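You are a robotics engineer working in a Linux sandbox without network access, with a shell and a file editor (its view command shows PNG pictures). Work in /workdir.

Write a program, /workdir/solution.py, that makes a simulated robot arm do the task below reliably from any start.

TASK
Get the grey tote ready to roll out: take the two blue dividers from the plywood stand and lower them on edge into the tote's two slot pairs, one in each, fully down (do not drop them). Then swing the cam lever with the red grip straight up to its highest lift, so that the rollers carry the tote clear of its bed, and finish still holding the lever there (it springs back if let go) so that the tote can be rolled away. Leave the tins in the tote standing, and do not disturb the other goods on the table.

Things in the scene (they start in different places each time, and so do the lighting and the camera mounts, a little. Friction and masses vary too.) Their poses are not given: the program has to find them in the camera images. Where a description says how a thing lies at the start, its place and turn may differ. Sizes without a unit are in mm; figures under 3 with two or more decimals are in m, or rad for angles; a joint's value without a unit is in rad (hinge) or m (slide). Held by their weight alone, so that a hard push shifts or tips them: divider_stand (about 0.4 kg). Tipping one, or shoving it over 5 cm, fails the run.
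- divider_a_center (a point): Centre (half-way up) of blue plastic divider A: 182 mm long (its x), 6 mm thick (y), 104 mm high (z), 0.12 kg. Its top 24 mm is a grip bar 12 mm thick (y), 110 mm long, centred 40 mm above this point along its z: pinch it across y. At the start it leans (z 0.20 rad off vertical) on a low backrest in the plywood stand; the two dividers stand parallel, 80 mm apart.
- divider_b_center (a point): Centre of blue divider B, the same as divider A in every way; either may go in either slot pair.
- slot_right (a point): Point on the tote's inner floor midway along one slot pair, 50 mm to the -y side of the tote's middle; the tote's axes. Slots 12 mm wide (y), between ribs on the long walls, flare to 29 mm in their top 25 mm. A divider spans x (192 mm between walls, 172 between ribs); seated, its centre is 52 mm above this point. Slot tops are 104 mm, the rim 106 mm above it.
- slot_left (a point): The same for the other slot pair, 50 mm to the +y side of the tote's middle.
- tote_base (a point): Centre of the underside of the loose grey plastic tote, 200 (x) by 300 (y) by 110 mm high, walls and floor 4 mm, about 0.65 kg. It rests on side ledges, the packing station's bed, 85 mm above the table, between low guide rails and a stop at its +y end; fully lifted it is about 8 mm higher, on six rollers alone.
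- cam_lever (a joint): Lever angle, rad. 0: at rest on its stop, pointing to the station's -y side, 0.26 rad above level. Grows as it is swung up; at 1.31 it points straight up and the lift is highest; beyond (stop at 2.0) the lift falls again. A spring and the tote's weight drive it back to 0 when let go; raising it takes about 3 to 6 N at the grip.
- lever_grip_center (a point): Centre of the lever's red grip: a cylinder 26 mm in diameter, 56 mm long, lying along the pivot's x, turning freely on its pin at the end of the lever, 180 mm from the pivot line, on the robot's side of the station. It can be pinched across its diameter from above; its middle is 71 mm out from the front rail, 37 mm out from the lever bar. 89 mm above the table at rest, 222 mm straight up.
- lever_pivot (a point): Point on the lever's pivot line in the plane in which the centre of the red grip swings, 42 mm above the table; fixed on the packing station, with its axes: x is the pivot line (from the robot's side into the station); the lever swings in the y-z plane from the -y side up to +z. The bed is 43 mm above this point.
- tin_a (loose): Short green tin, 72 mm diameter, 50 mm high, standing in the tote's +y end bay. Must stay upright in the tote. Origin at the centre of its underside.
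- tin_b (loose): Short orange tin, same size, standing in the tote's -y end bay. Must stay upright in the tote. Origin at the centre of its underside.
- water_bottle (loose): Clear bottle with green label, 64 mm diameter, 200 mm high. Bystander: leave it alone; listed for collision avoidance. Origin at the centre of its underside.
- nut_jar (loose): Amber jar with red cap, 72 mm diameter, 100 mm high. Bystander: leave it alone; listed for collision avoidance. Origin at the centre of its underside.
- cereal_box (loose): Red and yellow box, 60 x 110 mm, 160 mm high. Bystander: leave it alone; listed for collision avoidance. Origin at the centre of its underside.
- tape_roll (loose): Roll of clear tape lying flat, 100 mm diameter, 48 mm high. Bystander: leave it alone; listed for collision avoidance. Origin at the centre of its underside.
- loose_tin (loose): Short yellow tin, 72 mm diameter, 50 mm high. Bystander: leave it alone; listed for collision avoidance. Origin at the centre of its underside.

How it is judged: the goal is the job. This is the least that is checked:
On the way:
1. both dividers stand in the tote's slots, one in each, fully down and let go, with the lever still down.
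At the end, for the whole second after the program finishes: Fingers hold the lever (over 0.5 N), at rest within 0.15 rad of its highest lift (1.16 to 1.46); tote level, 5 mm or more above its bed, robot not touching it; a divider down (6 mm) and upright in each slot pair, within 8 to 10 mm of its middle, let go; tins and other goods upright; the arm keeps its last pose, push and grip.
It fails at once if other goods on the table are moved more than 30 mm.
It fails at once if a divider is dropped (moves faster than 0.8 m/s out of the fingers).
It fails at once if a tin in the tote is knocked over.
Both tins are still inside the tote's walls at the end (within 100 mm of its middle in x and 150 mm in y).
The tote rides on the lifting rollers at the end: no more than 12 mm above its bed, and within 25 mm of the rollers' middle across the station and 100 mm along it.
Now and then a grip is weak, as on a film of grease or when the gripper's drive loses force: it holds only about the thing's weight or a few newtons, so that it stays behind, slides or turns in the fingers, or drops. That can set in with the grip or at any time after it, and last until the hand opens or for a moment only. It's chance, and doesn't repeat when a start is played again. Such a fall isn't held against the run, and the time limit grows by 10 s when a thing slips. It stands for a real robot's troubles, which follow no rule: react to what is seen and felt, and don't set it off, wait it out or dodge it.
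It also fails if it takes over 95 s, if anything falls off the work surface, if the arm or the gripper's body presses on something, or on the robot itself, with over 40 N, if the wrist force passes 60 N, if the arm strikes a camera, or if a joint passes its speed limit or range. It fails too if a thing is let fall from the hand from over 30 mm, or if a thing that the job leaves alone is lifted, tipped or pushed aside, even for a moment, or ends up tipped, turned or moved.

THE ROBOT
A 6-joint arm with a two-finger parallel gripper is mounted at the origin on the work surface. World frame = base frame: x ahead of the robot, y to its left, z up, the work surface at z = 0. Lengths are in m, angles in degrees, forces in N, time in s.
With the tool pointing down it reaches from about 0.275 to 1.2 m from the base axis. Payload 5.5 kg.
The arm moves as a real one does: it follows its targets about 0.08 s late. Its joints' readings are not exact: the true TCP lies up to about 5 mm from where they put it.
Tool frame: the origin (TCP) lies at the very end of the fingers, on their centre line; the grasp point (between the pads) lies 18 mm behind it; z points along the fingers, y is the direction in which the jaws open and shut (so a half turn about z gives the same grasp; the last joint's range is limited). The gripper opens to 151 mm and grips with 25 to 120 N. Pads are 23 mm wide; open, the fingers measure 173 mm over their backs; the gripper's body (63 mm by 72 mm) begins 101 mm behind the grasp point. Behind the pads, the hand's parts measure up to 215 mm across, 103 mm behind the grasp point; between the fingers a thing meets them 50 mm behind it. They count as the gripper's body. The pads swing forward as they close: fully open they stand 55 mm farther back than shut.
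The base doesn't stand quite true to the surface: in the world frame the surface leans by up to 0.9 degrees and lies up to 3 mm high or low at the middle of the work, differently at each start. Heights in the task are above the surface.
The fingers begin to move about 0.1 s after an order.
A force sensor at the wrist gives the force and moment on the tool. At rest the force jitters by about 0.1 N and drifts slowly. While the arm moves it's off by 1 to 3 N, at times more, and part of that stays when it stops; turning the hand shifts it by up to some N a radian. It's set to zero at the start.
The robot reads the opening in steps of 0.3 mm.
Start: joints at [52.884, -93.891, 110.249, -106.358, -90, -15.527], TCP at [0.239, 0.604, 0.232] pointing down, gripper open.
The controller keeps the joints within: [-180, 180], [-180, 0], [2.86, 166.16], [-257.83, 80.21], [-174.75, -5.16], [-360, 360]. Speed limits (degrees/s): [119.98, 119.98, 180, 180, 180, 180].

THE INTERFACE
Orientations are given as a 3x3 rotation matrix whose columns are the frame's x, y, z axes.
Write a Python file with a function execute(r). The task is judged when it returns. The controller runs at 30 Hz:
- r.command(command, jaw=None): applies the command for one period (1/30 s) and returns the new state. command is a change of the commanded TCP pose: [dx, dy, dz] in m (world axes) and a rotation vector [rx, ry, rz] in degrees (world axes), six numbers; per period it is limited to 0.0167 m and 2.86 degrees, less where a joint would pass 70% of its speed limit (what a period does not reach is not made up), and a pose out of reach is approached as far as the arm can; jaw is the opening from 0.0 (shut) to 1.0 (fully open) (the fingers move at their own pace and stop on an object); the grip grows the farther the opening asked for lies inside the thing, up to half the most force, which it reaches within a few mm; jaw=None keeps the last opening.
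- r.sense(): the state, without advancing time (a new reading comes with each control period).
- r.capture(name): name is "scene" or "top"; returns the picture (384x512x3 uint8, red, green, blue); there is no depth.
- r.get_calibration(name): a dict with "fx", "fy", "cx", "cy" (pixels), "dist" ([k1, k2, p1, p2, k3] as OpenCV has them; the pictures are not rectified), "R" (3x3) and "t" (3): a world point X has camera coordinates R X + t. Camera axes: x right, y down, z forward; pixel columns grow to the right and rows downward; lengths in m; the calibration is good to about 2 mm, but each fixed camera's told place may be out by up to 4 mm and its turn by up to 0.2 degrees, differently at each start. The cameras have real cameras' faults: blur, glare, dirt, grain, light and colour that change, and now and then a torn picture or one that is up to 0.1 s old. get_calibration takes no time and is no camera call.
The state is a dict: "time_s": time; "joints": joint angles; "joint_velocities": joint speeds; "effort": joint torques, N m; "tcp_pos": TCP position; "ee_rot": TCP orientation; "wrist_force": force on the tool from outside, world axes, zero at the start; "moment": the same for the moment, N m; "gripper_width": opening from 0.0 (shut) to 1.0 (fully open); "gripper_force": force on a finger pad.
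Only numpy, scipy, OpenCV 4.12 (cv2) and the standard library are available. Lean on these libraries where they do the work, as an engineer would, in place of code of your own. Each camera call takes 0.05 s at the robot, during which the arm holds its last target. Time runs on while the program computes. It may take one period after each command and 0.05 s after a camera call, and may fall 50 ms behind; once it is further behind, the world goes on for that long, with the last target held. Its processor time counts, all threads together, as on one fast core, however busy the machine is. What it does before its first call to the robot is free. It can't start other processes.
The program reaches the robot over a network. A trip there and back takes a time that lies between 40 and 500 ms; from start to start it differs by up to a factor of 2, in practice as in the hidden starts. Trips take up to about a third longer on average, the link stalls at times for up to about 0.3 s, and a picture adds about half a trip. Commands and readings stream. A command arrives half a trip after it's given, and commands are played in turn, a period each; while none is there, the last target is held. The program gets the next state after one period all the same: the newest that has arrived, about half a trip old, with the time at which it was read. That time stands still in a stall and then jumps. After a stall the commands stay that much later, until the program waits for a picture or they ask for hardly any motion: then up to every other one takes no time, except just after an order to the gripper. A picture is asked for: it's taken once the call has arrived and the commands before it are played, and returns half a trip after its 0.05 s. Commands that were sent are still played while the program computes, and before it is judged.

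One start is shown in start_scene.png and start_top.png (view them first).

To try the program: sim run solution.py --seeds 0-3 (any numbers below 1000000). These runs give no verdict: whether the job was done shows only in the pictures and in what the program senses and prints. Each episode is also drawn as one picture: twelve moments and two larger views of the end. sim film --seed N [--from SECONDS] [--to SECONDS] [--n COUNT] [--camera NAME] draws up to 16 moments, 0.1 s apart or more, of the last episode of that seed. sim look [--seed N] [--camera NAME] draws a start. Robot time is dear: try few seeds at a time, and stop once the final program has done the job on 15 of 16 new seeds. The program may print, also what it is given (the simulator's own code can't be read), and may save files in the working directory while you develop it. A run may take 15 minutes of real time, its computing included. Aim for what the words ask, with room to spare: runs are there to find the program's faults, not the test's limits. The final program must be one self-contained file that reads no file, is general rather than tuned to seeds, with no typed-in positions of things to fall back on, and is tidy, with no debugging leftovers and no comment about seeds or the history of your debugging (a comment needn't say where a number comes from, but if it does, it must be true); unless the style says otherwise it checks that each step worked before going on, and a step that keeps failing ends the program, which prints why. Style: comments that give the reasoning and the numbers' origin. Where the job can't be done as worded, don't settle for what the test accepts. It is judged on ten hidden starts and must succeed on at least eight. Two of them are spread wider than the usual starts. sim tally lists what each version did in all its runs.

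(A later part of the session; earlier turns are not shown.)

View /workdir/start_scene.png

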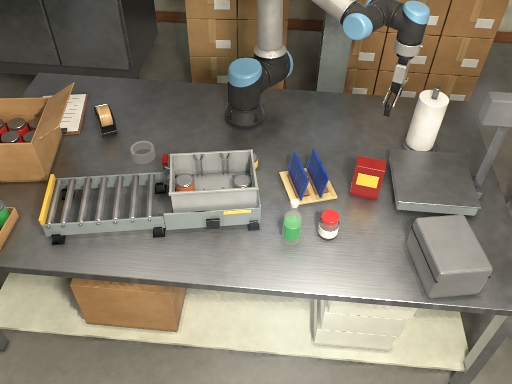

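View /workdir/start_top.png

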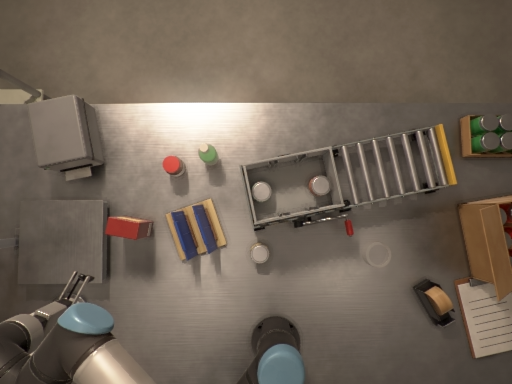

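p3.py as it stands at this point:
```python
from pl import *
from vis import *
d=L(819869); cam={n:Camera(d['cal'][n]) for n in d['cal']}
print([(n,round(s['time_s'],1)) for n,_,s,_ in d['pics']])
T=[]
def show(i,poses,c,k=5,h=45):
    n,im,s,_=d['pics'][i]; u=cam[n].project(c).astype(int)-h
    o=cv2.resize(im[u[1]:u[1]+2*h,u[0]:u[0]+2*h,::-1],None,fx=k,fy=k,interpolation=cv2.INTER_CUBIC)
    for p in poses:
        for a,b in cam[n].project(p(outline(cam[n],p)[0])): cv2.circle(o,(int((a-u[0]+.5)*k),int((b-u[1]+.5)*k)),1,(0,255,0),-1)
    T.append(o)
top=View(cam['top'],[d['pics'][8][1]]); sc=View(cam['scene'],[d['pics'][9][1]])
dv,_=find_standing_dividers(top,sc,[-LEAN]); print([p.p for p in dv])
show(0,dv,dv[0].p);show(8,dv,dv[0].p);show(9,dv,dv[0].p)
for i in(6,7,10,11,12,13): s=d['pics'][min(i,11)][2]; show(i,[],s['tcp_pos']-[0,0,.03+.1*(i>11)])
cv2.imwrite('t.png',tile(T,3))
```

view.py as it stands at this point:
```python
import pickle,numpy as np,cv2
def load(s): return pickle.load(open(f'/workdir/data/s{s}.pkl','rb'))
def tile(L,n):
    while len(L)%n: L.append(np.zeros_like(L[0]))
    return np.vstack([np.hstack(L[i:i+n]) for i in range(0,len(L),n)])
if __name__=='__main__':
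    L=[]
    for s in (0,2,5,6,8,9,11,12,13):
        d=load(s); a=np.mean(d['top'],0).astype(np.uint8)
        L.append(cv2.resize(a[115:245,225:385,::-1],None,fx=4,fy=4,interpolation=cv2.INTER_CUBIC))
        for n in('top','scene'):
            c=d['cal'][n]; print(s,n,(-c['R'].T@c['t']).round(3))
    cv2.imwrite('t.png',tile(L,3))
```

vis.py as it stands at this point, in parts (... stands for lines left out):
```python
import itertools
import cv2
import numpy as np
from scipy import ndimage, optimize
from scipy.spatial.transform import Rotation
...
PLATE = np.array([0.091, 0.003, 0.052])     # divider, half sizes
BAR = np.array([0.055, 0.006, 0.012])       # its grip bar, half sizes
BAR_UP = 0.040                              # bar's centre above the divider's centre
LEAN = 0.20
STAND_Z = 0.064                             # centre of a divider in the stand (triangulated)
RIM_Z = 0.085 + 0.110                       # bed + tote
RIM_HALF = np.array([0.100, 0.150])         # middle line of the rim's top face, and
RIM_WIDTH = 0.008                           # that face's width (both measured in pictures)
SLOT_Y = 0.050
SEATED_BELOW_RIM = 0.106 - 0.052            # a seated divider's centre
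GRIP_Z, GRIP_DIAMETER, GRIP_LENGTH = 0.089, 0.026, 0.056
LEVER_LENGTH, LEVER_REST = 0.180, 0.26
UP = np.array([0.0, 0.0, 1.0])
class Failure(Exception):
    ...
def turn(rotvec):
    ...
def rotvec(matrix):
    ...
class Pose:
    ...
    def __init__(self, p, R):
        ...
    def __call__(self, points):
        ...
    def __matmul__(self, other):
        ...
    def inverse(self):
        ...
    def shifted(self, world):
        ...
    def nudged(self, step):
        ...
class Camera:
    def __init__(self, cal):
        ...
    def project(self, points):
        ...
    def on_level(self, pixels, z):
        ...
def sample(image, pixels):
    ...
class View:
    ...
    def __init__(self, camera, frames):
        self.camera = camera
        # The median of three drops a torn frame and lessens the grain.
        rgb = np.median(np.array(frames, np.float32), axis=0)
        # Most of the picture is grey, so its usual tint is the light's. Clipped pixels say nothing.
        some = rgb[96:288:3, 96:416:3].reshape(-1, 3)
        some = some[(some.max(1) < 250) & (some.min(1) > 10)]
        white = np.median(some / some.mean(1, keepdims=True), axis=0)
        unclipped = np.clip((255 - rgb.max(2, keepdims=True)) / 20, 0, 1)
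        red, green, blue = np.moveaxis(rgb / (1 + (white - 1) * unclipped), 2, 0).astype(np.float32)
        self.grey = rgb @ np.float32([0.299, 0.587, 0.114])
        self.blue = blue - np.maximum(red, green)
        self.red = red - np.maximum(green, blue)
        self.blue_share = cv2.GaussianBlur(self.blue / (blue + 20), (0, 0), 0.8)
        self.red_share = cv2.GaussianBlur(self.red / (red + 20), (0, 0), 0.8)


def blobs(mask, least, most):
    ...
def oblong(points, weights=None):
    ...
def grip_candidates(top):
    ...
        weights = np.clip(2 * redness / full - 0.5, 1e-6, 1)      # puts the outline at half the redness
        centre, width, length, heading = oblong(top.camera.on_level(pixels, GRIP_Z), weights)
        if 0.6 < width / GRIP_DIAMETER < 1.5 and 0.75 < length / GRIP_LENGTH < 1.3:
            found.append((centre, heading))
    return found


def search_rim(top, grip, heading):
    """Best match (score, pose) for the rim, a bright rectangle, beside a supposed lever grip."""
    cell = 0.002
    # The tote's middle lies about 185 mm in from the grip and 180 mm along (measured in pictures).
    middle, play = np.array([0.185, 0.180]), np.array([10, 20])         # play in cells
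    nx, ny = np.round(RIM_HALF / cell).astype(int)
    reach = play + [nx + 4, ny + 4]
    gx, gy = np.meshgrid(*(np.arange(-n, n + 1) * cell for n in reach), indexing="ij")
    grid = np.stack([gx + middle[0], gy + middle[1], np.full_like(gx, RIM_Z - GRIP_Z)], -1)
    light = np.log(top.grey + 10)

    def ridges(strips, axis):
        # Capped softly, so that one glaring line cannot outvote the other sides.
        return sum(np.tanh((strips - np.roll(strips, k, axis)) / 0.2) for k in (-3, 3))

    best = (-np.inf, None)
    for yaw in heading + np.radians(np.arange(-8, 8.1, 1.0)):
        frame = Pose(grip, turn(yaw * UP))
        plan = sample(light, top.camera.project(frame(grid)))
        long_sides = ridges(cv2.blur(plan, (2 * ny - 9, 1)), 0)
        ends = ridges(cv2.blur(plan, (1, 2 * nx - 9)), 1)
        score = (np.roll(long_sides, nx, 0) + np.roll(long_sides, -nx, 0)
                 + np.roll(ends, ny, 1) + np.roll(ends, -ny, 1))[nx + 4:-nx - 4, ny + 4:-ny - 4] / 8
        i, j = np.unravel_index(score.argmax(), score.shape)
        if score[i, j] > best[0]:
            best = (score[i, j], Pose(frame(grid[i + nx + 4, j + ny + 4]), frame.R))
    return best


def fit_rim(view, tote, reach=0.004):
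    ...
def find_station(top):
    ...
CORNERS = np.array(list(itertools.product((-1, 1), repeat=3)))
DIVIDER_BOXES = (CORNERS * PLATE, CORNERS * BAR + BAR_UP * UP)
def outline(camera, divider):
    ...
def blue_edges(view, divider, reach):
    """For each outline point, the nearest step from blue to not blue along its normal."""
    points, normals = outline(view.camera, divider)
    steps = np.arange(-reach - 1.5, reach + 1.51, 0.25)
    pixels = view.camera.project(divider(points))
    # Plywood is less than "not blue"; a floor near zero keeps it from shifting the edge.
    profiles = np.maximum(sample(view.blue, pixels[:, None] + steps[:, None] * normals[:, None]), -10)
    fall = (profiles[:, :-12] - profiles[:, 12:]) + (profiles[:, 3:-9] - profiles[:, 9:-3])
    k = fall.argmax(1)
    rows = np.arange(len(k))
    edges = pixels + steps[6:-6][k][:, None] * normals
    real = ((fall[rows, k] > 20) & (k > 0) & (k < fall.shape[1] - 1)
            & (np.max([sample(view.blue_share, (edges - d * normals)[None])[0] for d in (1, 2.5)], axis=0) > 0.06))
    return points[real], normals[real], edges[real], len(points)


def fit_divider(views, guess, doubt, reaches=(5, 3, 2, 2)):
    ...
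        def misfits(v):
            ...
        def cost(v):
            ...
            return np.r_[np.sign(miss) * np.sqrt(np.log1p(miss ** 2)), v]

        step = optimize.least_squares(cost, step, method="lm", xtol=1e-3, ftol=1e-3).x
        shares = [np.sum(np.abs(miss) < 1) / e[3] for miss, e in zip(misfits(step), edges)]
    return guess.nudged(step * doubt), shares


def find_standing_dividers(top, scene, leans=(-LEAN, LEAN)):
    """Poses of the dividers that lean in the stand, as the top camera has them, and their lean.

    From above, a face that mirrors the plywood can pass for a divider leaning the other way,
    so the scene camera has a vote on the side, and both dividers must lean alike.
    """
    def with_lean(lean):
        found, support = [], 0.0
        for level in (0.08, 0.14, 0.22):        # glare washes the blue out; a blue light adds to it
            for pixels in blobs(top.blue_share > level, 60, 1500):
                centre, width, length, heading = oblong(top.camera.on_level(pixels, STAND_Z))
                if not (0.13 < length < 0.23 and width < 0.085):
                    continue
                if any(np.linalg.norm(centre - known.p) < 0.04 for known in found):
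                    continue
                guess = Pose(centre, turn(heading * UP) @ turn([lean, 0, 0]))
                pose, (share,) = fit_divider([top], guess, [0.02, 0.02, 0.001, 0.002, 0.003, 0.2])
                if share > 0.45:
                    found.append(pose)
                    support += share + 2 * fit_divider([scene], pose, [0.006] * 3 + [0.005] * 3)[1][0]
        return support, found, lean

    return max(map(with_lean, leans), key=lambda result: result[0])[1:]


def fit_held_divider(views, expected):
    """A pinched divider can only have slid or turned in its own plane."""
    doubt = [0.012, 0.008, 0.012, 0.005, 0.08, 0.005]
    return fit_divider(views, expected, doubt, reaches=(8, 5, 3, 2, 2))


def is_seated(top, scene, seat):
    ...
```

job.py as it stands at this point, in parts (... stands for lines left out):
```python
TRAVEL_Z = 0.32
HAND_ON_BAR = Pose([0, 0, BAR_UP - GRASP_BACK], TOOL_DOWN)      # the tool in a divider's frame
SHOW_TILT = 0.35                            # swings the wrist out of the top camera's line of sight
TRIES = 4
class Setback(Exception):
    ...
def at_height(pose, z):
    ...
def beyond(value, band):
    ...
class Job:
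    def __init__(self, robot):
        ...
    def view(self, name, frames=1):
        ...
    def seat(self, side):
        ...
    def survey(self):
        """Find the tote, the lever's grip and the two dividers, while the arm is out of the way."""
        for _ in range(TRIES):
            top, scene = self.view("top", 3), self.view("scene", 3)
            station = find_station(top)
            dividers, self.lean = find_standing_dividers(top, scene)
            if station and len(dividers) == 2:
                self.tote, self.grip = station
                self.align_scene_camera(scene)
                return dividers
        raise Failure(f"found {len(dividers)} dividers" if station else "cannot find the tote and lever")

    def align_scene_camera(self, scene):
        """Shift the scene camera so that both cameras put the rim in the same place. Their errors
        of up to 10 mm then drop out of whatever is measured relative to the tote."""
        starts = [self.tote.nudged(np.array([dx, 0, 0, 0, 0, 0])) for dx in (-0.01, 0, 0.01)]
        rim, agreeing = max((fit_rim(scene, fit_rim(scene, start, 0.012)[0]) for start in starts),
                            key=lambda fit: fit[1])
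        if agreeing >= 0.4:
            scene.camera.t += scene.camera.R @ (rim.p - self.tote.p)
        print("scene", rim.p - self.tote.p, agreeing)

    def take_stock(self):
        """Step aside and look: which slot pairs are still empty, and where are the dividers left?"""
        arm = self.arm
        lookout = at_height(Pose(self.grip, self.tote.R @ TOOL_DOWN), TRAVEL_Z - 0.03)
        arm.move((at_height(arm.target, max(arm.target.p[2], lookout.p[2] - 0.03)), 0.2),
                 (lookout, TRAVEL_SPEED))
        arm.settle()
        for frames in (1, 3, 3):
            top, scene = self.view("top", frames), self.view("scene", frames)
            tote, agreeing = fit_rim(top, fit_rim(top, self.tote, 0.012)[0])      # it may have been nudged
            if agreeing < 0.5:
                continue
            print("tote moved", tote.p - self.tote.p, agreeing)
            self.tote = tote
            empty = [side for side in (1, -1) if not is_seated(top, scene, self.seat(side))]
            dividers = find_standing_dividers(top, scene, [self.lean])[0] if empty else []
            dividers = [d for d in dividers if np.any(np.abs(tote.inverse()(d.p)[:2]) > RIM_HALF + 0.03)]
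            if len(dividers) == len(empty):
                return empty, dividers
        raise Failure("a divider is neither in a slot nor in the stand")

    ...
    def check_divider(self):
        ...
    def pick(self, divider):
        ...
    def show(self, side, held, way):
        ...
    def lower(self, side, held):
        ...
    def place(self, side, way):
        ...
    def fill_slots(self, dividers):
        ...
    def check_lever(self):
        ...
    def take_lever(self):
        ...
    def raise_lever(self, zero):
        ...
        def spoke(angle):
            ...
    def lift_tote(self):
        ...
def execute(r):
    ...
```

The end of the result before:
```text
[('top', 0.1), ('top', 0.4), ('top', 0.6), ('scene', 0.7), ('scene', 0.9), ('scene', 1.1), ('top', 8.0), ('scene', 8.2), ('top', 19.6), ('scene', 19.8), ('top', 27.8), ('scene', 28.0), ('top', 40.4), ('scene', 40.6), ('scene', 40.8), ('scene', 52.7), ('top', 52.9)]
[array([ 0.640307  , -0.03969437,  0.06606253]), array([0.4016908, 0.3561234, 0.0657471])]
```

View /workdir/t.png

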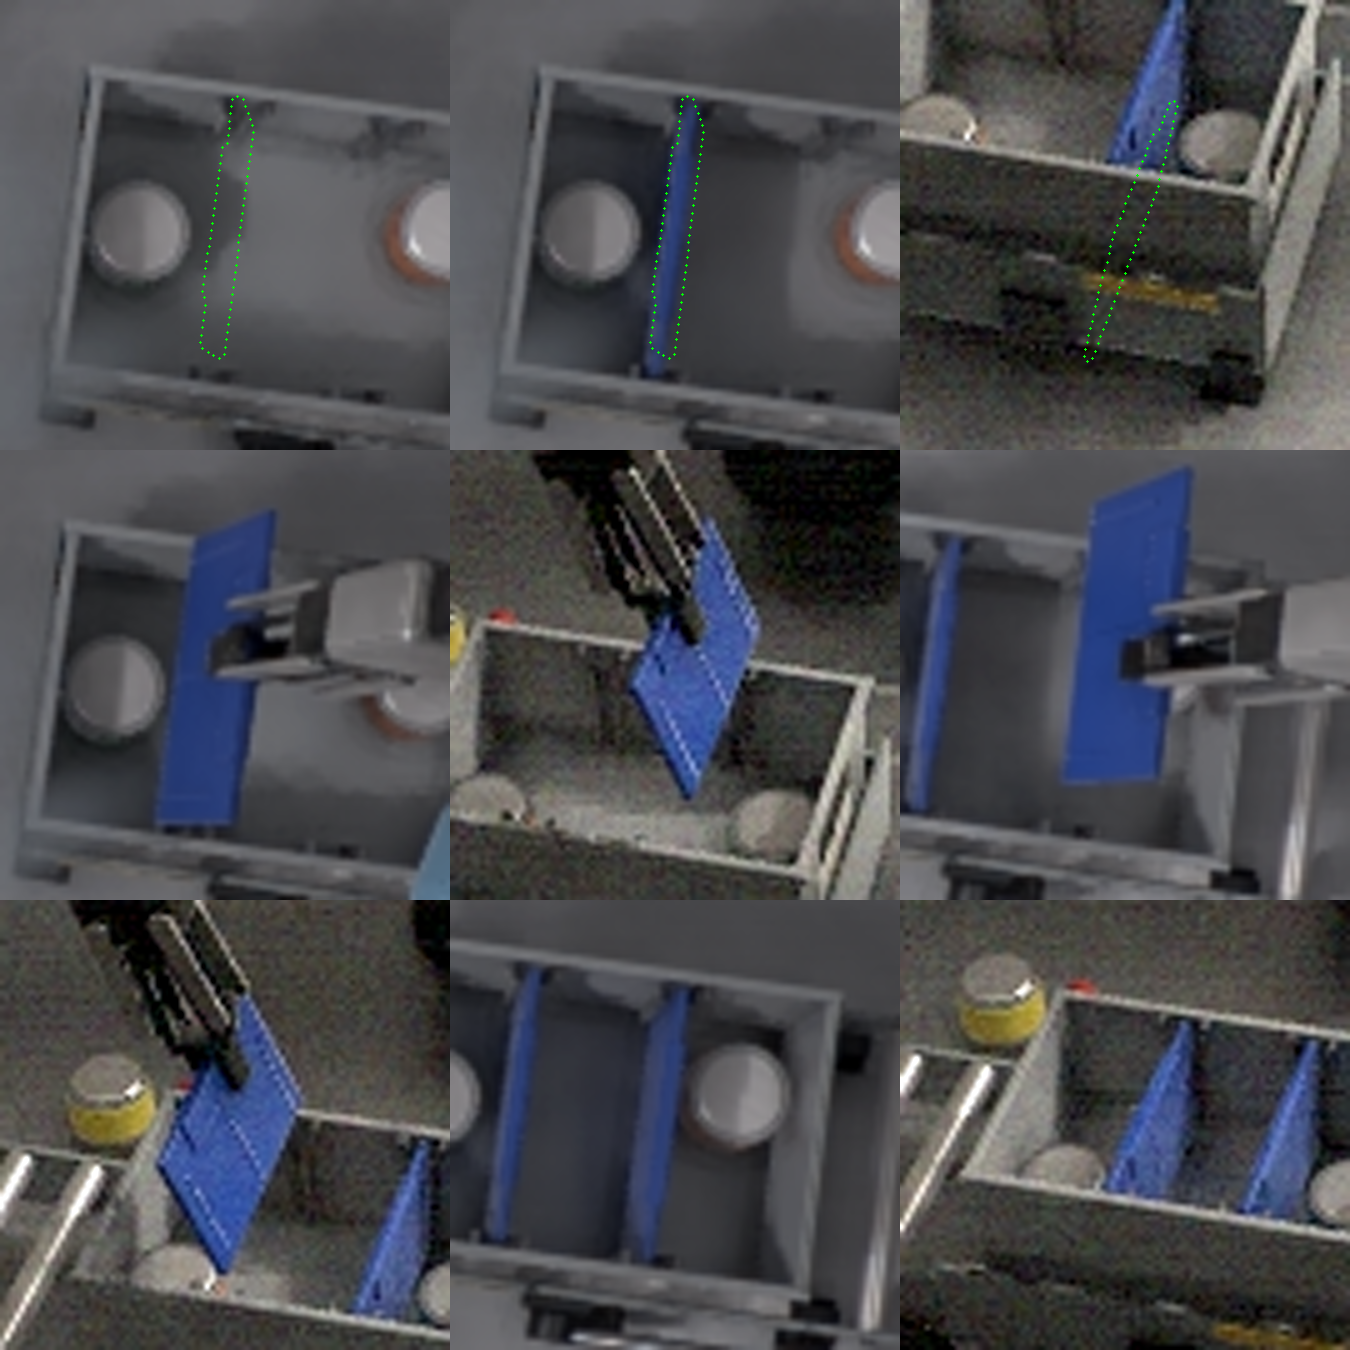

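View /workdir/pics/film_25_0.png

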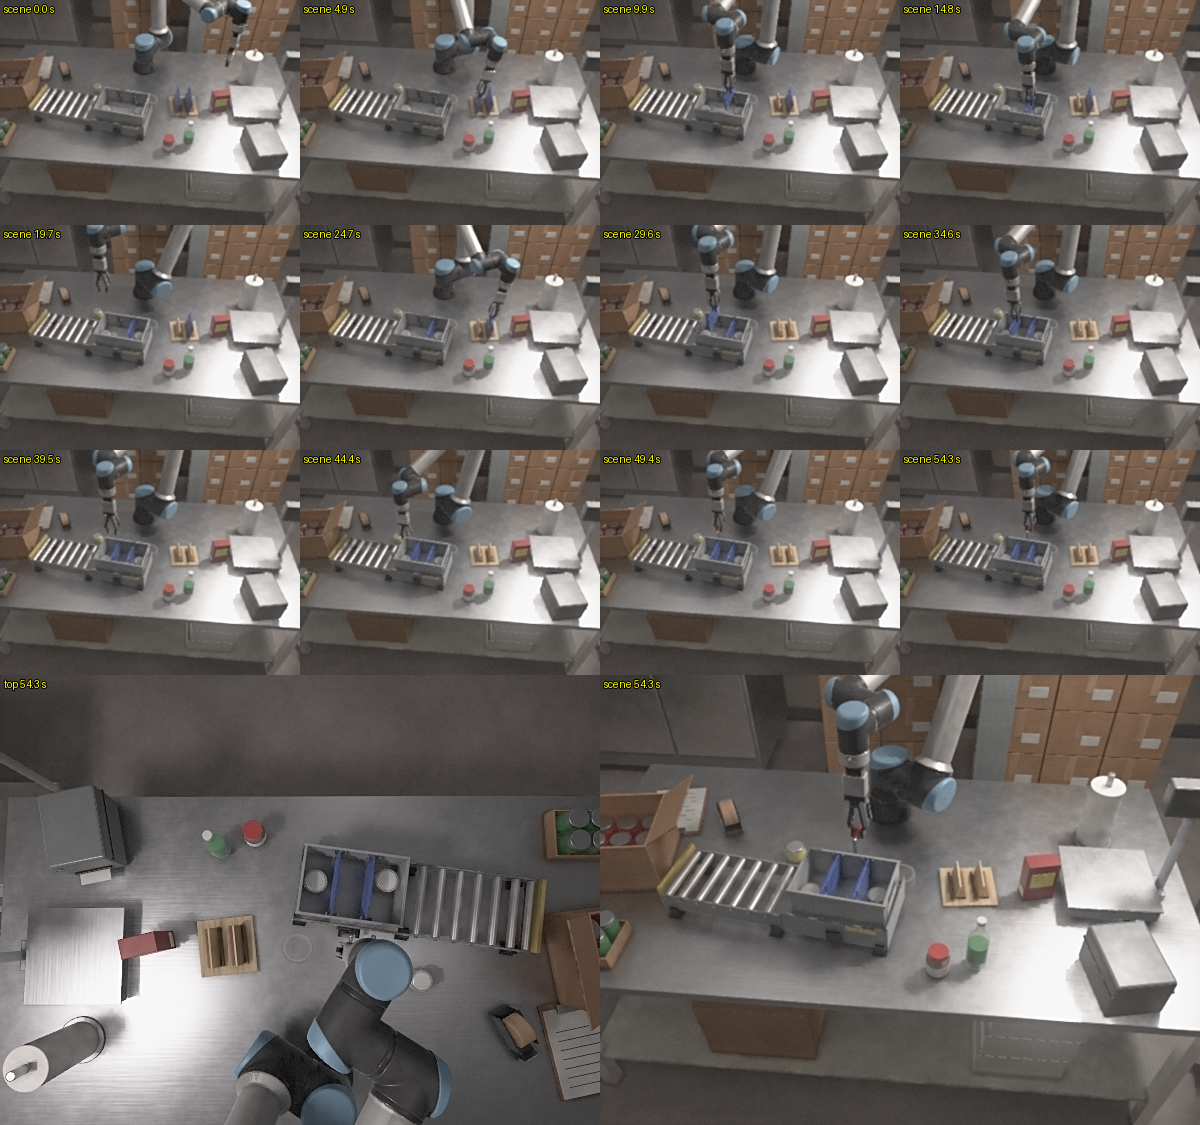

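```bash
cd /workdir; cat >> p3.py <<'E'
T.clear()
for i in (0,8,9): show(i,dv[1:],dv[1].p,h=40)
for v in (View(cam['top'],[d['pics'][0][1]]),top,sc):
    u=v.camera.project(dv[1].p).astype(int)-40
    T.append(cv2.resize(np.dstack([v.blue[u[1]:u[1]+80,u[0]:u[0]+80]*4+100]*3).clip(0,255).astype(np.uint8),None,fx=5,fy=5))
    print(v.blue[u[1]+10:u[1]+70:4,u[0]+25:u[0]+55:2].round().astype(int))
cv2.imwrite('t.png',tile(T,3))
E
python3 p3.py | head -34
```

View /workdir/t.png

```text
[('top', 0.1), ('top', 0.4), ('top', 0.6), ('scene', 0.7), ('scene', 0.9), ('scene', 1.1), ('top', 8.0), ('scene', 8.2), ('top', 19.6), ('scene', 19.8), ('top', 27.8), ('scene', 28.0), ('top', 40.4), ('scene', 40.6), ('scene', 40.8), ('scene', 52.7), ('top', 52.9)]
[array([ 0.640307  , -0.03969437,  0.06606253]), array([0.4016908, 0.3561234, 0.0657471])]
[[  1  -3  -8  -1  13  10   8   8   8   7   5  -3  -7  -9  -7]
 [  1  -9 -22 -15  11  12  10   9  10   8   5   0  -4  -6  -5]
 [  1  -5 -20 -19  10  14   9  10   8   8   7   2   0  -2  -3]
 [  1  -3 -18 -16  14  17  10   8   9   9   9   4   0  -3  -3]
 [ -1  -1 -15 -20  12  20  11   8   9   9   9   4  -1  -4  -5]
 [  0   1 -12 -22   7  22  14   9  10  10  11   6  -2  -5  -8]
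 [  1   1  -8 -23  -3  25  17  10   9  11  11   7  -1  -6  -9]
 [  1   2  -7 -24  -9  25  22  12  10  12  12   8  -1  -8 -12]
 [ -1   1  -5 -20 -16  20  24  14  13  13  13  10  -1 -11 -14]
 [ -1   1  -1 -15 -23  15  24  16  14  14  14  12  -1 -12 -16]
 [ -1   0   0 -13 -27  -3  23  16  14  16  15  14   1 -15 -17]
 [ -3  -1  -1 -14 -32 -20  18  17  17  15  14  12   3 -20 -27]
 [ -3  -2  -1  -9 -28 -24  14  21  15   7  -1  -3  -4  -5  -5]
 [ -3  -3  -2  -2   0   0  -2  -1  -1  -1   0   0  -1  -2  -2]
 [ -2  -3  -3  -3  -3  -1  -1  -1   0   0  -1  -2  -2  -1  -2]]
[[ -1  -5  -1  11   8   6   7   6   6   3  -7 -11 -16 -18 -23]
 [ -6 -22 -17  13  11   8   8   9   7   5  -2  -9 -12 -15 -20]
 [ -4 -21 -20  11  14   8   8   8   7   6  -3  -8 -11 -14 -15]
 [ -2 -21 -22  15  22  11   8   9   7   6  -1  -7 -10 -14 -15]
 [ -1 -17 -27   9  23  12   8   8   8   7   1  -7 -12 -14 -15]
 [  2 -12 -31  -5  27  17   9   8   8   7   3  -5 -13 -16 -17]
 [  1  -9 -34 -16  30  21  10   8   7   7   6  -3 -12 -18 -18]
 [ -2  -7 -31 -25  28  29  13  10  10   9   9  -2 -10 -19 -19]
 [ -2  -4 -26 -35  21  30  16  11  11  12  10   0 -11 -20 -21]
 [ -4  -3 -21 -38  10  32  20  13  13  12  12   3 -13 -22 -24]
 [ -2  -3 -17 -40 -12  31  20  14  14  14  13   5 -15 -25 -30]
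 [ -2  -3 -14 -40 -35  18  22  15  14  14  13   7 -17 -33 -42]
 [ -2   0  -7 -28 -35  10  26  19  12   3  -6 -12 -15 -15 -12]
 [  0   0   1  -2  -3  -2  -3  -3  -3  -2  -1  -1  -1  -1  -1]
 [  1   1   0   1   1  -2  -2  -4  -3  -3  -3  -2  -2  -1  -1]]
[[ -4  -2  -3  -1   3  -1   1   0  -9  -2   0   5   3   1   1]
 [ -4  -1   0   2   4   6  -1  -1   1  -2  -3  -2  -5   0   7]
```

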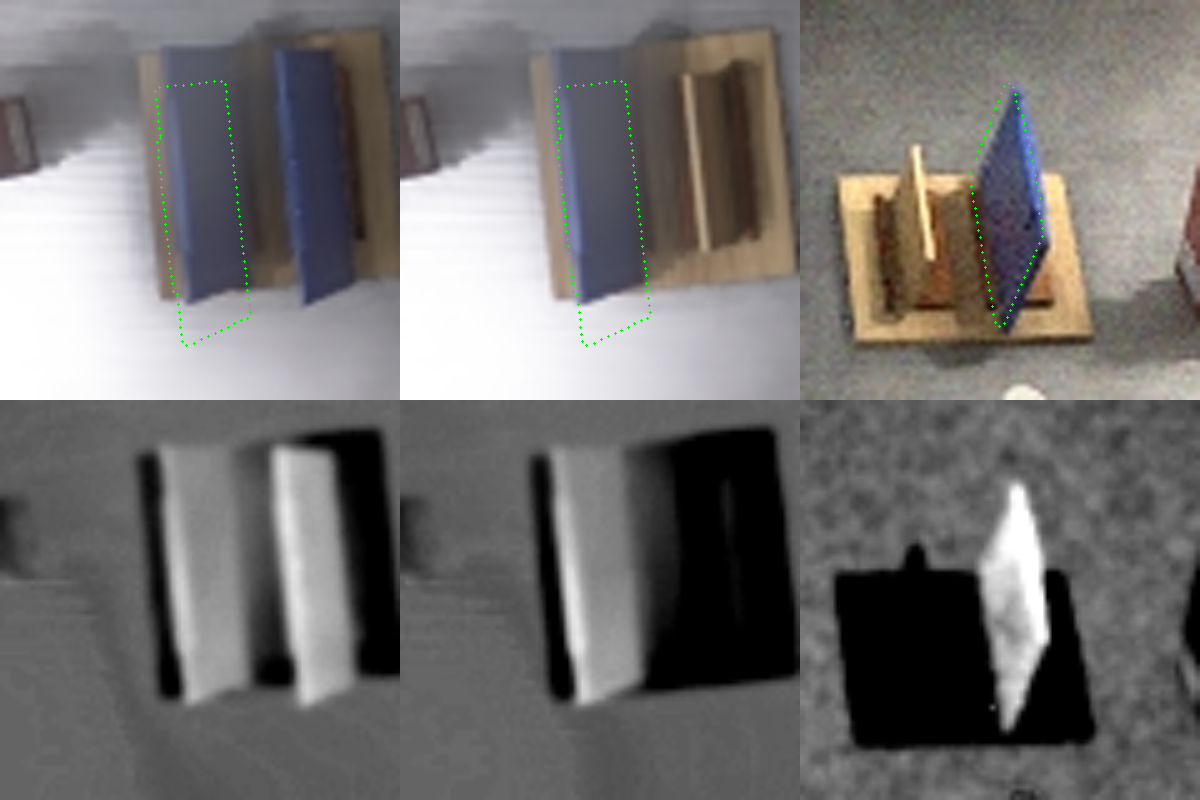

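```bash
cd /workdir; python3 - <<'E'
s=open('vis.py').read()
s=s.replace('''        self.blue_share = cv2''','''        # Grain of the colour, as the typical difference between pixels that share no colour sample.
        self.grain = 1.05 * np.median(np.abs(self.blue[96:288:2, 96:416:2] - self.blue[100:292:2, 96:416:2]))
        self.blue_share = cv2''')
old=s[s.index("    real = (("):s.index("    return points[real]")]
s=s.replace(old,'''    inside = sample(view.blue_share, edges[:, None] - np.array([[1.0], [2.5]]) * normals[:, None]).max(1)
    real = (fall[rows, k] > 6 + 4 * view.grain) & (k > 0) & (k < fall.shape[1] - 1) & (inside > 0.03)
''')
i=s.index("    def with_lean(lean):"); j=s.index("    return max(map(with_lean")
s=s[:i]+'''    patches = []
    for level in (0.04, 0.08, 0.14, 0.22):      # glare washes the blue out; a blue light adds to it
        for pixels in blobs(top.blue_share > level, 60, 1500):
            centre, width, length, heading = oblong(top.camera.on_level(pixels, STAND_Z))
            known = any(np.linalg.norm(centre - other) < 0.003 for other, _ in patches)
            if 0.13 < length < 0.23 and width < 0.085 and not known:
                patches.append((centre, heading))

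    def with_lean(lean):
        fits = []
        for centre, heading in patches:
            guess = Pose(centre, turn(heading * UP) @ turn([lean, 0, 0]))
            pose, (share,) = fit_divider([top], guess, [0.02, 0.02, 0.001, 0.002, 0.003, 0.2])
            if share > 0.45:
                aslant = fit_divider([scene], pose, [0.007] * 3 + [0.005] * 3, reaches=(5, 2))[1][0]
                fits.append((share + aslant, pose))
        found, support = [], 0.0
        for score, pose in sorted(fits, key=lambda fit: -fit[0]):
            if score > 0.9 and all(np.linalg.norm(pose.p - other.p) > 0.05 for other in found):
                found.append(pose)
                support += score
        return support, found, lean

'''+s[j:]
open('vis.py','w').write(s)
E
cat > p4.py <<'E'
from view import *
from vis import *
import time,sys
rng=np.random.default_rng(0)
for s in range(20):
    d=load(s); out=''
    for mode in range(4):
        def f(im,cam,c):
            if mode==0: return im
            u=cam.project(c)+rng.normal(0,12,2); Y,X=np.mgrid[:384,:512]; g=np.exp(-((X-u[0])**2+(Y-u[1])**2)/2/35**2)[...,None]
            im=im*(1-.5*g)+255*.5*g if mode<3 else im*.6
            if mode>=2: im=im+cv2.GaussianBlur(rng.normal(0,9,im.shape),(0,0),.6)
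            return im.clip(0,255)
        ct,cs=Camera(d['cal']['top']),Camera(d['cal']['scene'])
        c=ref[0].p if mode else None
        top=View(ct,d['top'] if not mode else [f(d['top'][0],ct,c)]); sc=View(cs,d['scene'] if not mode else [f(d['scene'][0],cs,c)])
        t=time.time(); dv,lean=find_standing_dividers(top,sc); t=time.time()-t; dv.sort(key=lambda p:p.p[1])
        if not mode:
            ref=dv; st0=find_station(top); out+='%d grain %.1f %.1f t%.2f n%d %.1f %s'%(s,top.grain,sc.grain,t,len(dv),lean,((dv[0].inverse()@dv[1]).p*1e3).round())
        else:
            st=find_station(View(ct,[f(x,ct,st0[0].p+[-.1,-.1,0]) for x in d['top'][:1]]))
            out+=' | n%d %.1f %s'%(len(dv),lean,[round(float(min(np.linalg.norm(p.p-q.p) for q in ref))*1e3,1) for p in dv])+(' tote %.1f %.1f'%(np.linalg.norm(st[0].p-st0[0].p)*1e3,np.linalg.norm(st[1]-st0[1])*1e3) if st else ' NOTOTE')
    print(out)
E
python3 p4.py; python3 p3.py | sed -n 2p
```

```text
0 grain 0.9 3.2 t0.17 n2 -0.2 [11. 77. 15.] | n2 0.2 [18.6, 42.7] tote 0.1 0.7 | n1 0.2 [19.6] tote 0.1 0.5 | n1 -0.2 [1.2] tote 0.1 0.4
1 grain 0.9 0.8 t0.19 n2 -0.2 [ 4. 81. 16.] | n2 -0.2 [3.5, 3.8] tote 0.0 0.4 | n2 -0.2 [4.3, 5.5] tote 0.1 0.5 | n2 -0.2 [1.5, 4.2] tote 0.0 0.7
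2 grain 2.1 1.3 t0.14 n2 -0.2 [ 8. 77. 15.] | n2 -0.2 [0.7, 0.4] tote 0.2 0.9 | n2 -0.2 [1.5, 1.9] tote 0.1 0.2 | n2 -0.2 [1.4, 1.9] tote 0.3 0.4
3 grain 1.0 1.1 t0.18 n2 -0.2 [ 4. 78. 17.] | n2 -0.2 [1.7, 1.5] tote 0.1 1.3 | n2 -0.2 [4.2, 3.5] tote 0.1 2.4 | n2 -0.2 [2.0, 2.4] tote 0.0 0.7
4 grain 1.0 1.0 t0.24 n2 -0.2 [-10.  78.  15.] | n2 -0.2 [0.7, 2.0] tote 0.0 0.5 | n2 -0.2 [2.8, 1.2] tote 0.0 0.8 | n2 -0.2 [1.1, 0.9] tote 0.1 0.3
5 grain 0.9 5.1 t0.32 n2 -0.2 [-12.  77.  15.] | n2 0.2 [31.4, 32.9] tote 0.3 0.7 | n1 0.2 [18.3] tote 0.1 0.9 | n2 -0.2 [1.6, 5.3] tote 0.1 0.3
6 grain 2.6 2.1 t0.08 n2 -0.2 [-4. 78. 16.] | n2 -0.2 [0.3, 0.7] tote 0.1 0.5 | n2 -0.2 [0.8, 3.6] tote 0.0 1.0 | n2 -0.2 [0.1, 0.6] tote 0.1 0.5
7 grain 0.9 1.0 t0.18 n2 -0.2 [-2. 79. 16.] | n2 -0.2 [0.1, 0.4] tote 1.6 0.9 | n2 -0.2 [0.9, 3.0] tote 0.1 1.3 | n2 -0.2 [0.5, 0.7] tote 0.1 1.0
8 grain 0.9 0.9 t0.07 n2 -0.2 [-10.  78.  16.] | n2 -0.2 [0.3, 0.2] tote 0.0 1.1 | n2 -0.2 [0.3, 0.8] tote 0.1 1.8 | n2 -0.2 [1.3, 1.0] tote 0.2 0.7
9 grain 3.1 1.6 t0.25 n2 -0.2 [12. 76. 17.] | n2 -0.2 [2.0, 1.4] tote 0.1 0.6 | n2 -0.2 [2.1, 1.7] tote 0.1 0.5 | n2 -0.2 [1.8, 3.9] tote 0.1 0.3
10 grain 1.1 1.0 t0.14 n2 -0.2 [14. 78. 15.] | n1 -0.2 [22.8] tote 0.1 0.7 | n2 -0.2 [2.5, 3.2] tote 0.0 1.1 | n2 -0.2 [1.9, 1.5] tote 0.1 0.5
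11 grain 1.0 1.1 t0.22 n2 -0.2 [-8. 77. 15.] | n2 -0.2 [0.2, 0.1] tote 0.0 0.6 | n2 -0.2 [0.8, 0.2] tote 0.1 0.5 | n2 -0.2 [1.0, 0.5] tote 0.0 0.8
12 grain 1.0 1.1 t0.11 n2 -0.2 [ 3. 78. 16.] | n2 -0.2 [0.2, 0.9] tote 0.1 1.1 | n2 -0.2 [0.9, 1.8] tote 0.0 1.2 | n2 -0.2 [0.8, 0.7] tote 0.1 0.2
13 grain 2.0 1.4 t0.22 n2 -0.2 [ 5. 77. 15.] | n2 -0.2 [1.8, 0.6] tote 0.1 0.8 | n2 -0.2 [1.7, 8.9] tote 0.0 1.7 | n2 -0.2 [0.6, 2.1] tote 0.1 0.4
14 grain 1.1 4.9 t0.09 n2 -0.2 [-0. 78. 15.] | n2 -0.2 [0.1, 0.2] tote 0.1 0.5 | n2 -0.2 [1.0, 0.5] tote 0.2 0.2 | n2 -0.2 [0.4, 1.2] tote 0.2 0.2
15 grain 1.0 1.0 t0.08 n2 -0.2 [11. 79. 16.] | n2 -0.2 [0.1, 0.4] tote 0.1 0.8 | n2 -0.2 [1.5, 0.7] tote 0.1 0.3 | n2 -0.2 [1.5, 0.8] tote 0.1 0.2
16 grain 1.8 1.0 t0.10 n2 -0.2 [-9. 78. 16.] | n2 -0.2 [0.3, 0.5] tote 0.1 1.1 | n2 -0.2 [0.4, 1.0] NOTOTE | n2 -0.2 [0.2, 0.4] tote 0.0 0.8
17 grain 0.7 1.2 t0.33 n2 -0.2 [ 5. 77. 17.] | n2 -0.2 [1.6, 1.5] tote 0.0 0.6 | n2 -0.2 [2.7, 2.8] tote 0.2 0.6 | n2 -0.2 [0.8, 1.9] tote 0.1 0.5
18 grain 1.1 0.9 t0.14 n2 -0.2 [-2. 81. 16.] | n2 -0.2 [0.7, 1.1] tote 0.0 0.7 | n2 -0.2 [1.2, 1.1] tote 0.0 0.7 | n2 -0.2 [0.3, 0.2] tote 0.1 0.7
19 grain 0.8 1.7 t0.22 n2 -0.2 [ 7. 77. 16.] | n2 -0.2 [0.2, 0.9] NOTOTE | n2 -0.2 [0.5, 1.7] tote 0.1 1.0 | n2 -0.2 [1.4, 1.5] tote 0.2 0.8
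[array([0.4287346 , 0.35951929, 0.064645  ])]
Traceback (most recent call last):
  File "/workdir/p3.py", line 18, in <module>
    for i in (0,8,9): show(i,dv[1:],dv[1].p,h=40)
                                    ~~^^^
IndexError: list index out of range
```

```bash
cd /workdir; cat > p5.py <<'E'
from view import *
from vis import *
T=[]
for s in (16,19,11,13,9,5):
    d=load(s); top=View(Camera(d['cal']['top']),d['top']); tote,grip=find_station(top)
    u=top.camera.project(grip).astype(int)-20
    T.append(cv2.resize(d['top'][0][u[1]:u[1]+40,u[0]:u[0]+40,::-1],None,fx=8,fy=8,interpolation=cv2.INTER_NEAREST))
    T.append(cv2.resize(np.dstack([top.red_share[u[1]:u[1]+40,u[0]:u[0]+40]*400]*3).clip(0,255).astype(np.uint8),None,fx=8,fy=8,interpolation=cv2.INTER_NEAREST))
    for pixels in blobs(top.red_share > 0.10, 40, 400):
        redness = top.red[pixels[:, 1], pixels[:, 0]]; full = np.percentile(redness, 80); w = np.clip(2 * redness / full - 0.5, 1e-6, 1)
        o=oblong(top.camera.on_level(pixels, GRIP_Z), w)
        if np.linalg.norm(o[0]-grip)<.02: print(s,len(pixels),full,o,np.degrees(o[3]),np.degrees(rotvec(tote.R)[2]))
cv2.imwrite('t.png',tile(T,4))
E
python3 p5.py
```

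View /workdir/t.png

```text
16 106 65.85077 (array([ 0.47987221, -0.28125272,  0.089     ]), np.float64(0.021725343394708108), np.float64(0.05344568228979966), np.float64(-0.050437180105766366)) -2.889837550601612 -1.1985265245775742
19 80 50.601376 (array([ 0.48194473, -0.26855369,  0.089     ]), np.float64(0.01879983745382119), np.float64(0.050887198280931974), np.float64(-0.13323384100498892)) -7.633736777902912 -7.29406269683337
11 126 93.30028 (array([ 0.39188746, -0.17798225,  0.089     ]), np.float64(0.02259943069774399), np.float64(0.052794895477244516), np.float64(-0.16862180414101857)) -9.661317711161951 -8.47881902564602
13 144 89.804634 (array([ 0.46050461, -0.26565189,  0.089     ]), np.float64(0.02419557225558521), np.float64(0.05343930195022272), np.float64(-0.07975412990446618)) -4.569575042264019 -4.07926930616832
9 140 107.74452 (array([ 0.53327376, -0.29662967,  0.089     ]), np.float64(0.02491740412315544), np.float64(0.053497387715455647), np.float64(0.0999521470366389)) 5.726836178470448 7.443053085876207
5 152 113.88819 (array([ 0.50560591, -0.1806548 ,  0.089     ]), np.float64(0.02390557906209), np.float64(0.05312053966207762), np.float64(-0.05949536911049513)) -3.408833550604378 -3.913537790650091
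```

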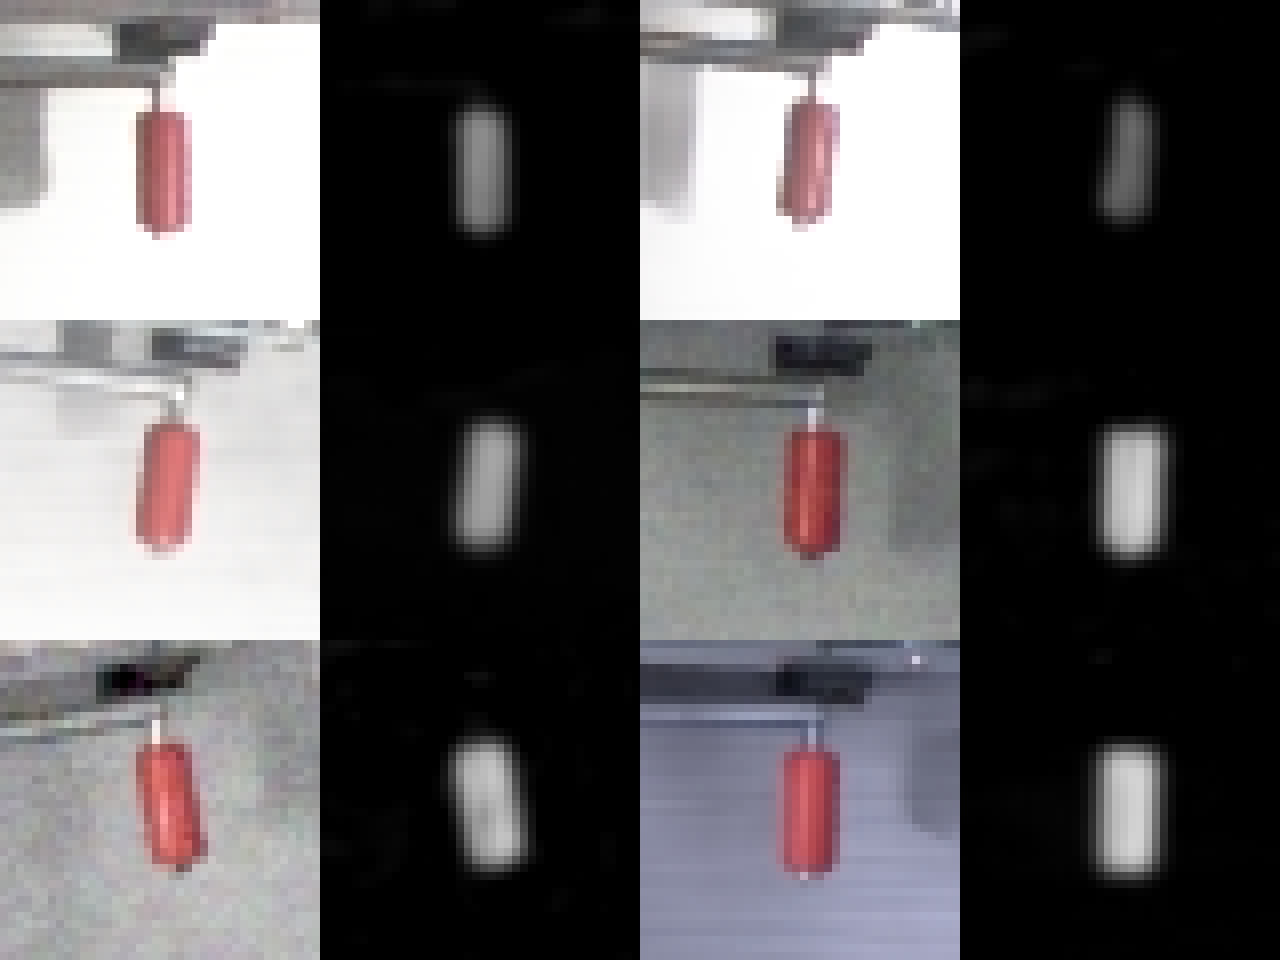

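```bash
cd /workdir; python3 - <<'E'
s=open('vis.py').read()
i=s.index("    for pixels in blobs(top.red_share > 0.10"); j=s.index("def search_rim")
s=s[:i]+'''    for level in (0.04, 0.10, 0.20):            # glare pales the red; a warm light adds to it
        for pixels in blobs(top.red_share > level, 40, 400):
            redness = top.red[pixels[:, 1], pixels[:, 0]]
            full = max(np.percentile(redness, 80), 1)
            weights = np.clip(2 * redness / full - 0.5, 1e-6, 1)  # puts the outline at half the redness
            centre, width, length, heading = oblong(top.camera.on_level(pixels, GRIP_Z), weights)
            known = any(np.linalg.norm(centre - other) < 0.005 for other, _ in found)
            if 0.55 < width / GRIP_DIAMETER < 1.4 and 0.75 < length / GRIP_LENGTH < 1.3 and not known:
                found.append((centre, heading))
    return found


'''+s[j:]
s=s.replace("np.array([10, 20])","np.array([12, 25])")
i=s.index("def find_standing_dividers"); j=s.index("def fit_held_divider")
s=s[:i]+'''def align_cameras(scene, tote):
    """Shift the scene camera so that it has the rim where the top camera does. The cameras' errors,
    10 mm and more between them, then drop out of whatever is measured relative to the tote."""
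    starts = [tote.shifted([dx, 0, 0]) for dx in (-0.016, -0.008, 0, 0.008, 0.016)]
    rim, agreeing = max((fit_rim(scene, fit_rim(scene, start, 0.012)[0]) for start in starts),
                        key=lambda fit: fit[1])
    if agreeing >= 0.4:
        scene.camera.t += scene.camera.R @ (rim.p - tote.p)
    print("scene", rim.p - tote.p, agreeing)


def find_standing_dividers(top, scene, leans=(-LEAN, LEAN)):
    """Poses of the dividers that lean in the stand, and their lean.

    From above, a face that mirrors the plywood can pass for a divider leaning the other way,
    so both cameras are heard, and both dividers must lean alike.
    """
    patches = []
    for level in (0.02, 0.04, 0.08, 0.14, 0.22):        # glare pales the blue; a cold light adds to it
        for pixels in blobs(top.blue_share > level, 60, 1500):
            centre, width, length, heading = oblong(top.camera.on_level(pixels, STAND_Z))
            known = any(np.linalg.norm(centre - other) < 0.004 for other, _ in patches)
            if 0.12 < length < 0.22 and width < 0.085 and not known:
                patches.append((centre, heading))

    def with_lean(lean):
        fits = []
        for centre, heading in patches:
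            guess = Pose(centre, turn(heading * UP) @ turn([lean, 0, 0]))
            pose, shares = fit_divider([top, scene], guess, [0.02, 0.02, 0.002, 0.002, 0.003, 0.2])
            if shares[0] > 0.35 and sum(shares) > 0.9:
                fits.append((sum(shares), pose))
        found, support = [], 0.0
        for score, pose in sorted(fits, key=lambda fit: -fit[0]):
            if all(np.linalg.norm(pose.p - other.p) > 0.05 for other in found):
                found.append(pose)
                support += score
        return support, found, lean

    return max(map(with_lean, leans), key=lambda result: result[0])[1:]


'''+s[j:]
open('vis.py','w').write(s)
s=open('job.py').read()
i=s.index("    def align_scene_camera"); j=s.index("    def take_stock")
s=s[:i]+s[j:]
i=s.index("            dividers, self.lean ="); j=s.index("    def take_stock")
s=s[:i]+'''            if station:
                self.tote, self.grip = station
                align_cameras(scene, self.tote)
                dividers, self.lean = find_standing_dividers(top, scene)
                if len(dividers) == 2:
                    return dividers
        raise Failure("cannot find both dividers" if station else "cannot find the tote and lever")

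'''+s[j:]
open('job.py','w').write(s)
s=open('p4.py').read()
s=s.replace("        ct,cs=Camera(d['cal']['top']),Camera(d['cal']['scene'])\n","        if not mode: ct,cs=Camera(d['cal']['top']),Camera(d['cal']['scene']); align_cameras(View(cs,d['scene']),find_station(View(ct,d['top']))[0])\n").replace("((dv[0].inverse()@dv[1]).p*1e3).round()","np.r_[((dv[0].inverse()@dv[1]).p*1e3).round(),round(dv[0].p[2]*1e3)]")
open('p4.py','w').write(s)
E
python3 p4.py
```

```text
scene [-0.0165307   0.00062434  0.        ] 1.0
0 grain 0.9 3.2 t0.23 n2 -0.2 [11. 78. 15. 66.] | n2 -0.2 [2.2, 1.0] tote 0.1 0.7 | n2 -0.2 [0.8, 2.2] tote 0.1 0.1 | n1 -0.2 [1.7] tote 0.2 0.6
scene [ 0.00789837 -0.00356589  0.        ] 0.85
1 grain 0.9 0.8 t0.33 n2 -0.2 [ 2. 78. 15. 65.] | n2 -0.2 [2.1, 0.9] tote 0.0 0.4 | n2 -0.2 [3.3, 2.4] tote 0.0 0.4 | n2 -0.2 [2.1, 1.8] tote 0.1 0.7
scene [0.00071477 0.00661031 0.        ] 0.85
2 grain 2.1 1.3 t0.31 n2 -0.2 [ 7. 76. 14. 71.] | n2 -0.2 [1.2, 1.3] tote 0.1 0.9 | n2 -0.2 [1.2, 1.1] tote 0.1 0.2 | n2 -0.2 [3.0, 1.3] tote 0.3 0.4
scene [0.00402703 0.002638   0.        ] 0.95
3 grain 1.0 1.1 t0.32 n2 -0.2 [ 3. 77. 13. 70.] | n2 -0.2 [1.1, 1.4] tote 0.0 1.1 | n2 -0.2 [1.9, 1.5] tote 0.1 2.1 | n2 -0.2 [2.4, 0.5] tote 0.0 0.6
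scene [-0.00535863 -0.00031615  0.        ] 0.95
4 grain 1.0 1.0 t0.35 n2 -0.2 [-11.  79.  14.  66.] | n2 -0.2 [2.5, 1.3] tote 0.1 0.5 | n2 -0.2 [2.8, 2.1] tote 0.1 0.8 | n2 -0.2 [2.8, 2.9] tote 0.1 0.3
scene [ 0.00215186 -0.00197814  0.        ] 0.95
5 grain 0.9 5.1 t0.54 n2 -0.2 [-13.  78.  11.  74.] | n2 0.2 [19.0, 18.9] tote 1.4 0.7 | n1 0.2 [19.0] tote 0.1 0.9 | n2 -0.2 [0.6, 5.4] tote 0.1 0.3
scene [0.003443   0.00093167 0.        ] 0.65
6 grain 2.6 2.1 t0.08 n2 -0.2 [-4. 79. 14. 66.] | n2 -0.2 [0.9, 0.7] tote 0.1 0.6 | n2 -0.2 [1.0, 3.0] tote 0.2 0.9 | n2 -0.2 [1.5, 1.1] tote 0.2 0.5
scene [-0.00229277  0.0023656   0.        ] 1.0
7 grain 0.9 1.0 t0.24 n2 -0.2 [-3. 78. 16. 67.] | n2 -0.2 [0.4, 0.4] tote 0.2 0.7 | n2 -0.2 [2.1, 0.8] tote 1.8 1.2 | n2 -0.2 [0.4, 1.4] tote 1.5 1.0
scene [0.00676683 0.00099031 0.        ] 1.0
8 grain 0.9 0.9 t0.08 n2 -0.2 [-11.  78.  15.  66.] | n2 -0.2 [0.7, 0.9] tote 0.1 1.0 | n2 -0.2 [0.4, 0.8] tote 0.1 1.5 | n2 -0.2 [1.0, 0.7] tote 0.3 0.7
scene [-0.00275594  0.00094914  0.        ] 0.8
9 grain 3.1 1.6 t0.23 n2 -0.2 [12. 78. 14. 63.] | n2 -0.2 [0.6, 1.8] tote 0.1 0.6 | n2 -0.2 [1.8, 1.5] tote 0.0 0.4 | n2 -0.2 [1.2, 3.7] tote 0.1 0.3
scene [0.00579664 0.00482892 0.        ] 0.8
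10 grain 1.1 1.0 t0.25 n2 -0.2 [11. 78. 17. 67.] | n2 -0.2 [1.7, 6.2] tote 0.1 0.6 | n2 -0.2 [1.5, 2.0] tote 0.0 1.0 | n2 -0.2 [1.5, 2.1] tote 0.0 0.6
scene [ 0.00176003 -0.00268544  0.        ] 0.95
11 grain 1.0 1.1 t0.21 n2 -0.2 [-9. 78. 14. 63.] | n2 -0.2 [0.3, 0.2] tote 0.0 0.6 | n2 -0.2 [1.3, 0.8] tote 0.0 0.5 | n2 -0.2 [1.3, 0.3] tote 0.1 0.9
scene [ 0.00347766 -0.00037021  0.        ] 0.7
12 grain 1.0 1.1 t0.28 n2 -0.2 [ 3. 78. 15. 64.] | n2 -0.2 [0.1, 1.3] tote 0.1 0.6 | n2 -0.2 [1.4, 1.2] tote 0.1 0.9 | n2 -0.2 [0.8, 0.6] tote 0.2 0.1
scene [ 6.78215041e-05 -3.32217284e-04  0.00000000e+00] 0.95
13 grain 2.0 1.4 t0.41 n2 -0.2 [ 4. 79. 13. 66.] | n2 -0.2 [0.6, 0.8] tote 0.1 0.6 | n2 -0.2 [1.3, 9.7] tote 0.1 1.4 | n2 -0.2 [1.0, 1.7] tote 0.0 0.5
scene [ 0.00138145 -0.00014433  0.        ] 1.0
14 grain 1.1 4.9 t0.25 n2 -0.2 [-1. 79. 15. 62.] | n2 -0.2 [0.6, 0.4] tote 0.2 0.5 | n2 -0.2 [1.5, 0.5] tote 0.3 0.2 | n2 -0.2 [0.7, 1.2] tote 0.1 0.2
scene [ 0.0289414  -0.00018615  0.        ] 0.9
15 grain 1.0 1.0 t0.14 n2 -0.2 [ 8. 77. 20. 73.] | n2 -0.2 [0.3, 2.3] tote 21.0 0.7 | n2 -0.2 [2.5, 5.5] tote 21.1 0.1 | n2 -0.2 [3.3, 4.7] tote 21.1 0.3
scene [0.00201921 0.00986858 0.        ] 1.0
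16 grain 1.8 1.0 t0.14 n2 -0.2 [-9. 79. 15. 66.] | n2 -0.2 [0.6, 0.4] tote 0.1 1.0 | n2 -0.2 [0.9, 0.5] tote 0.0 1.2 | n2 -0.2 [0.2, 0.5] tote 0.1 0.7
scene [ 0.01150399 -0.00587448  0.        ] 1.0
17 grain 0.7 1.2 t0.60 n2 -0.2 [ 2. 77. 17. 67.] | n2 -0.2 [1.1, 2.3] tote 0.1 0.6 | n2 -0.2 [3.1, 1.0] tote 0.2 0.3 | n2 -0.2 [1.0, 0.7] tote 0.1 0.4
scene [0.00072172 0.00518499 0.        ] 0.65
18 grain 1.1 0.9 t0.44 n2 -0.2 [-4. 78. 19. 61.] | n2 -0.2 [2.1, 0.6] tote 0.0 0.6 | n2 -0.2 [2.3, 1.4] tote 0.1 0.7 | n2 -0.2 [2.3, 0.5] tote 0.1 0.7
scene [-0.00652592 -0.00313973  0.        ] 1.0
19 grain 0.8 1.7 t0.33 n2 -0.2 [ 6. 78. 16. 64.] | n2 -0.2 [0.6, 1.1] tote 0.1 0.7 | n2 -0.2 [0.5, 1.7] tote 0.0 0.9 | n2 -0.2 [1.2, 1.2] tote 0.2 0.7
```

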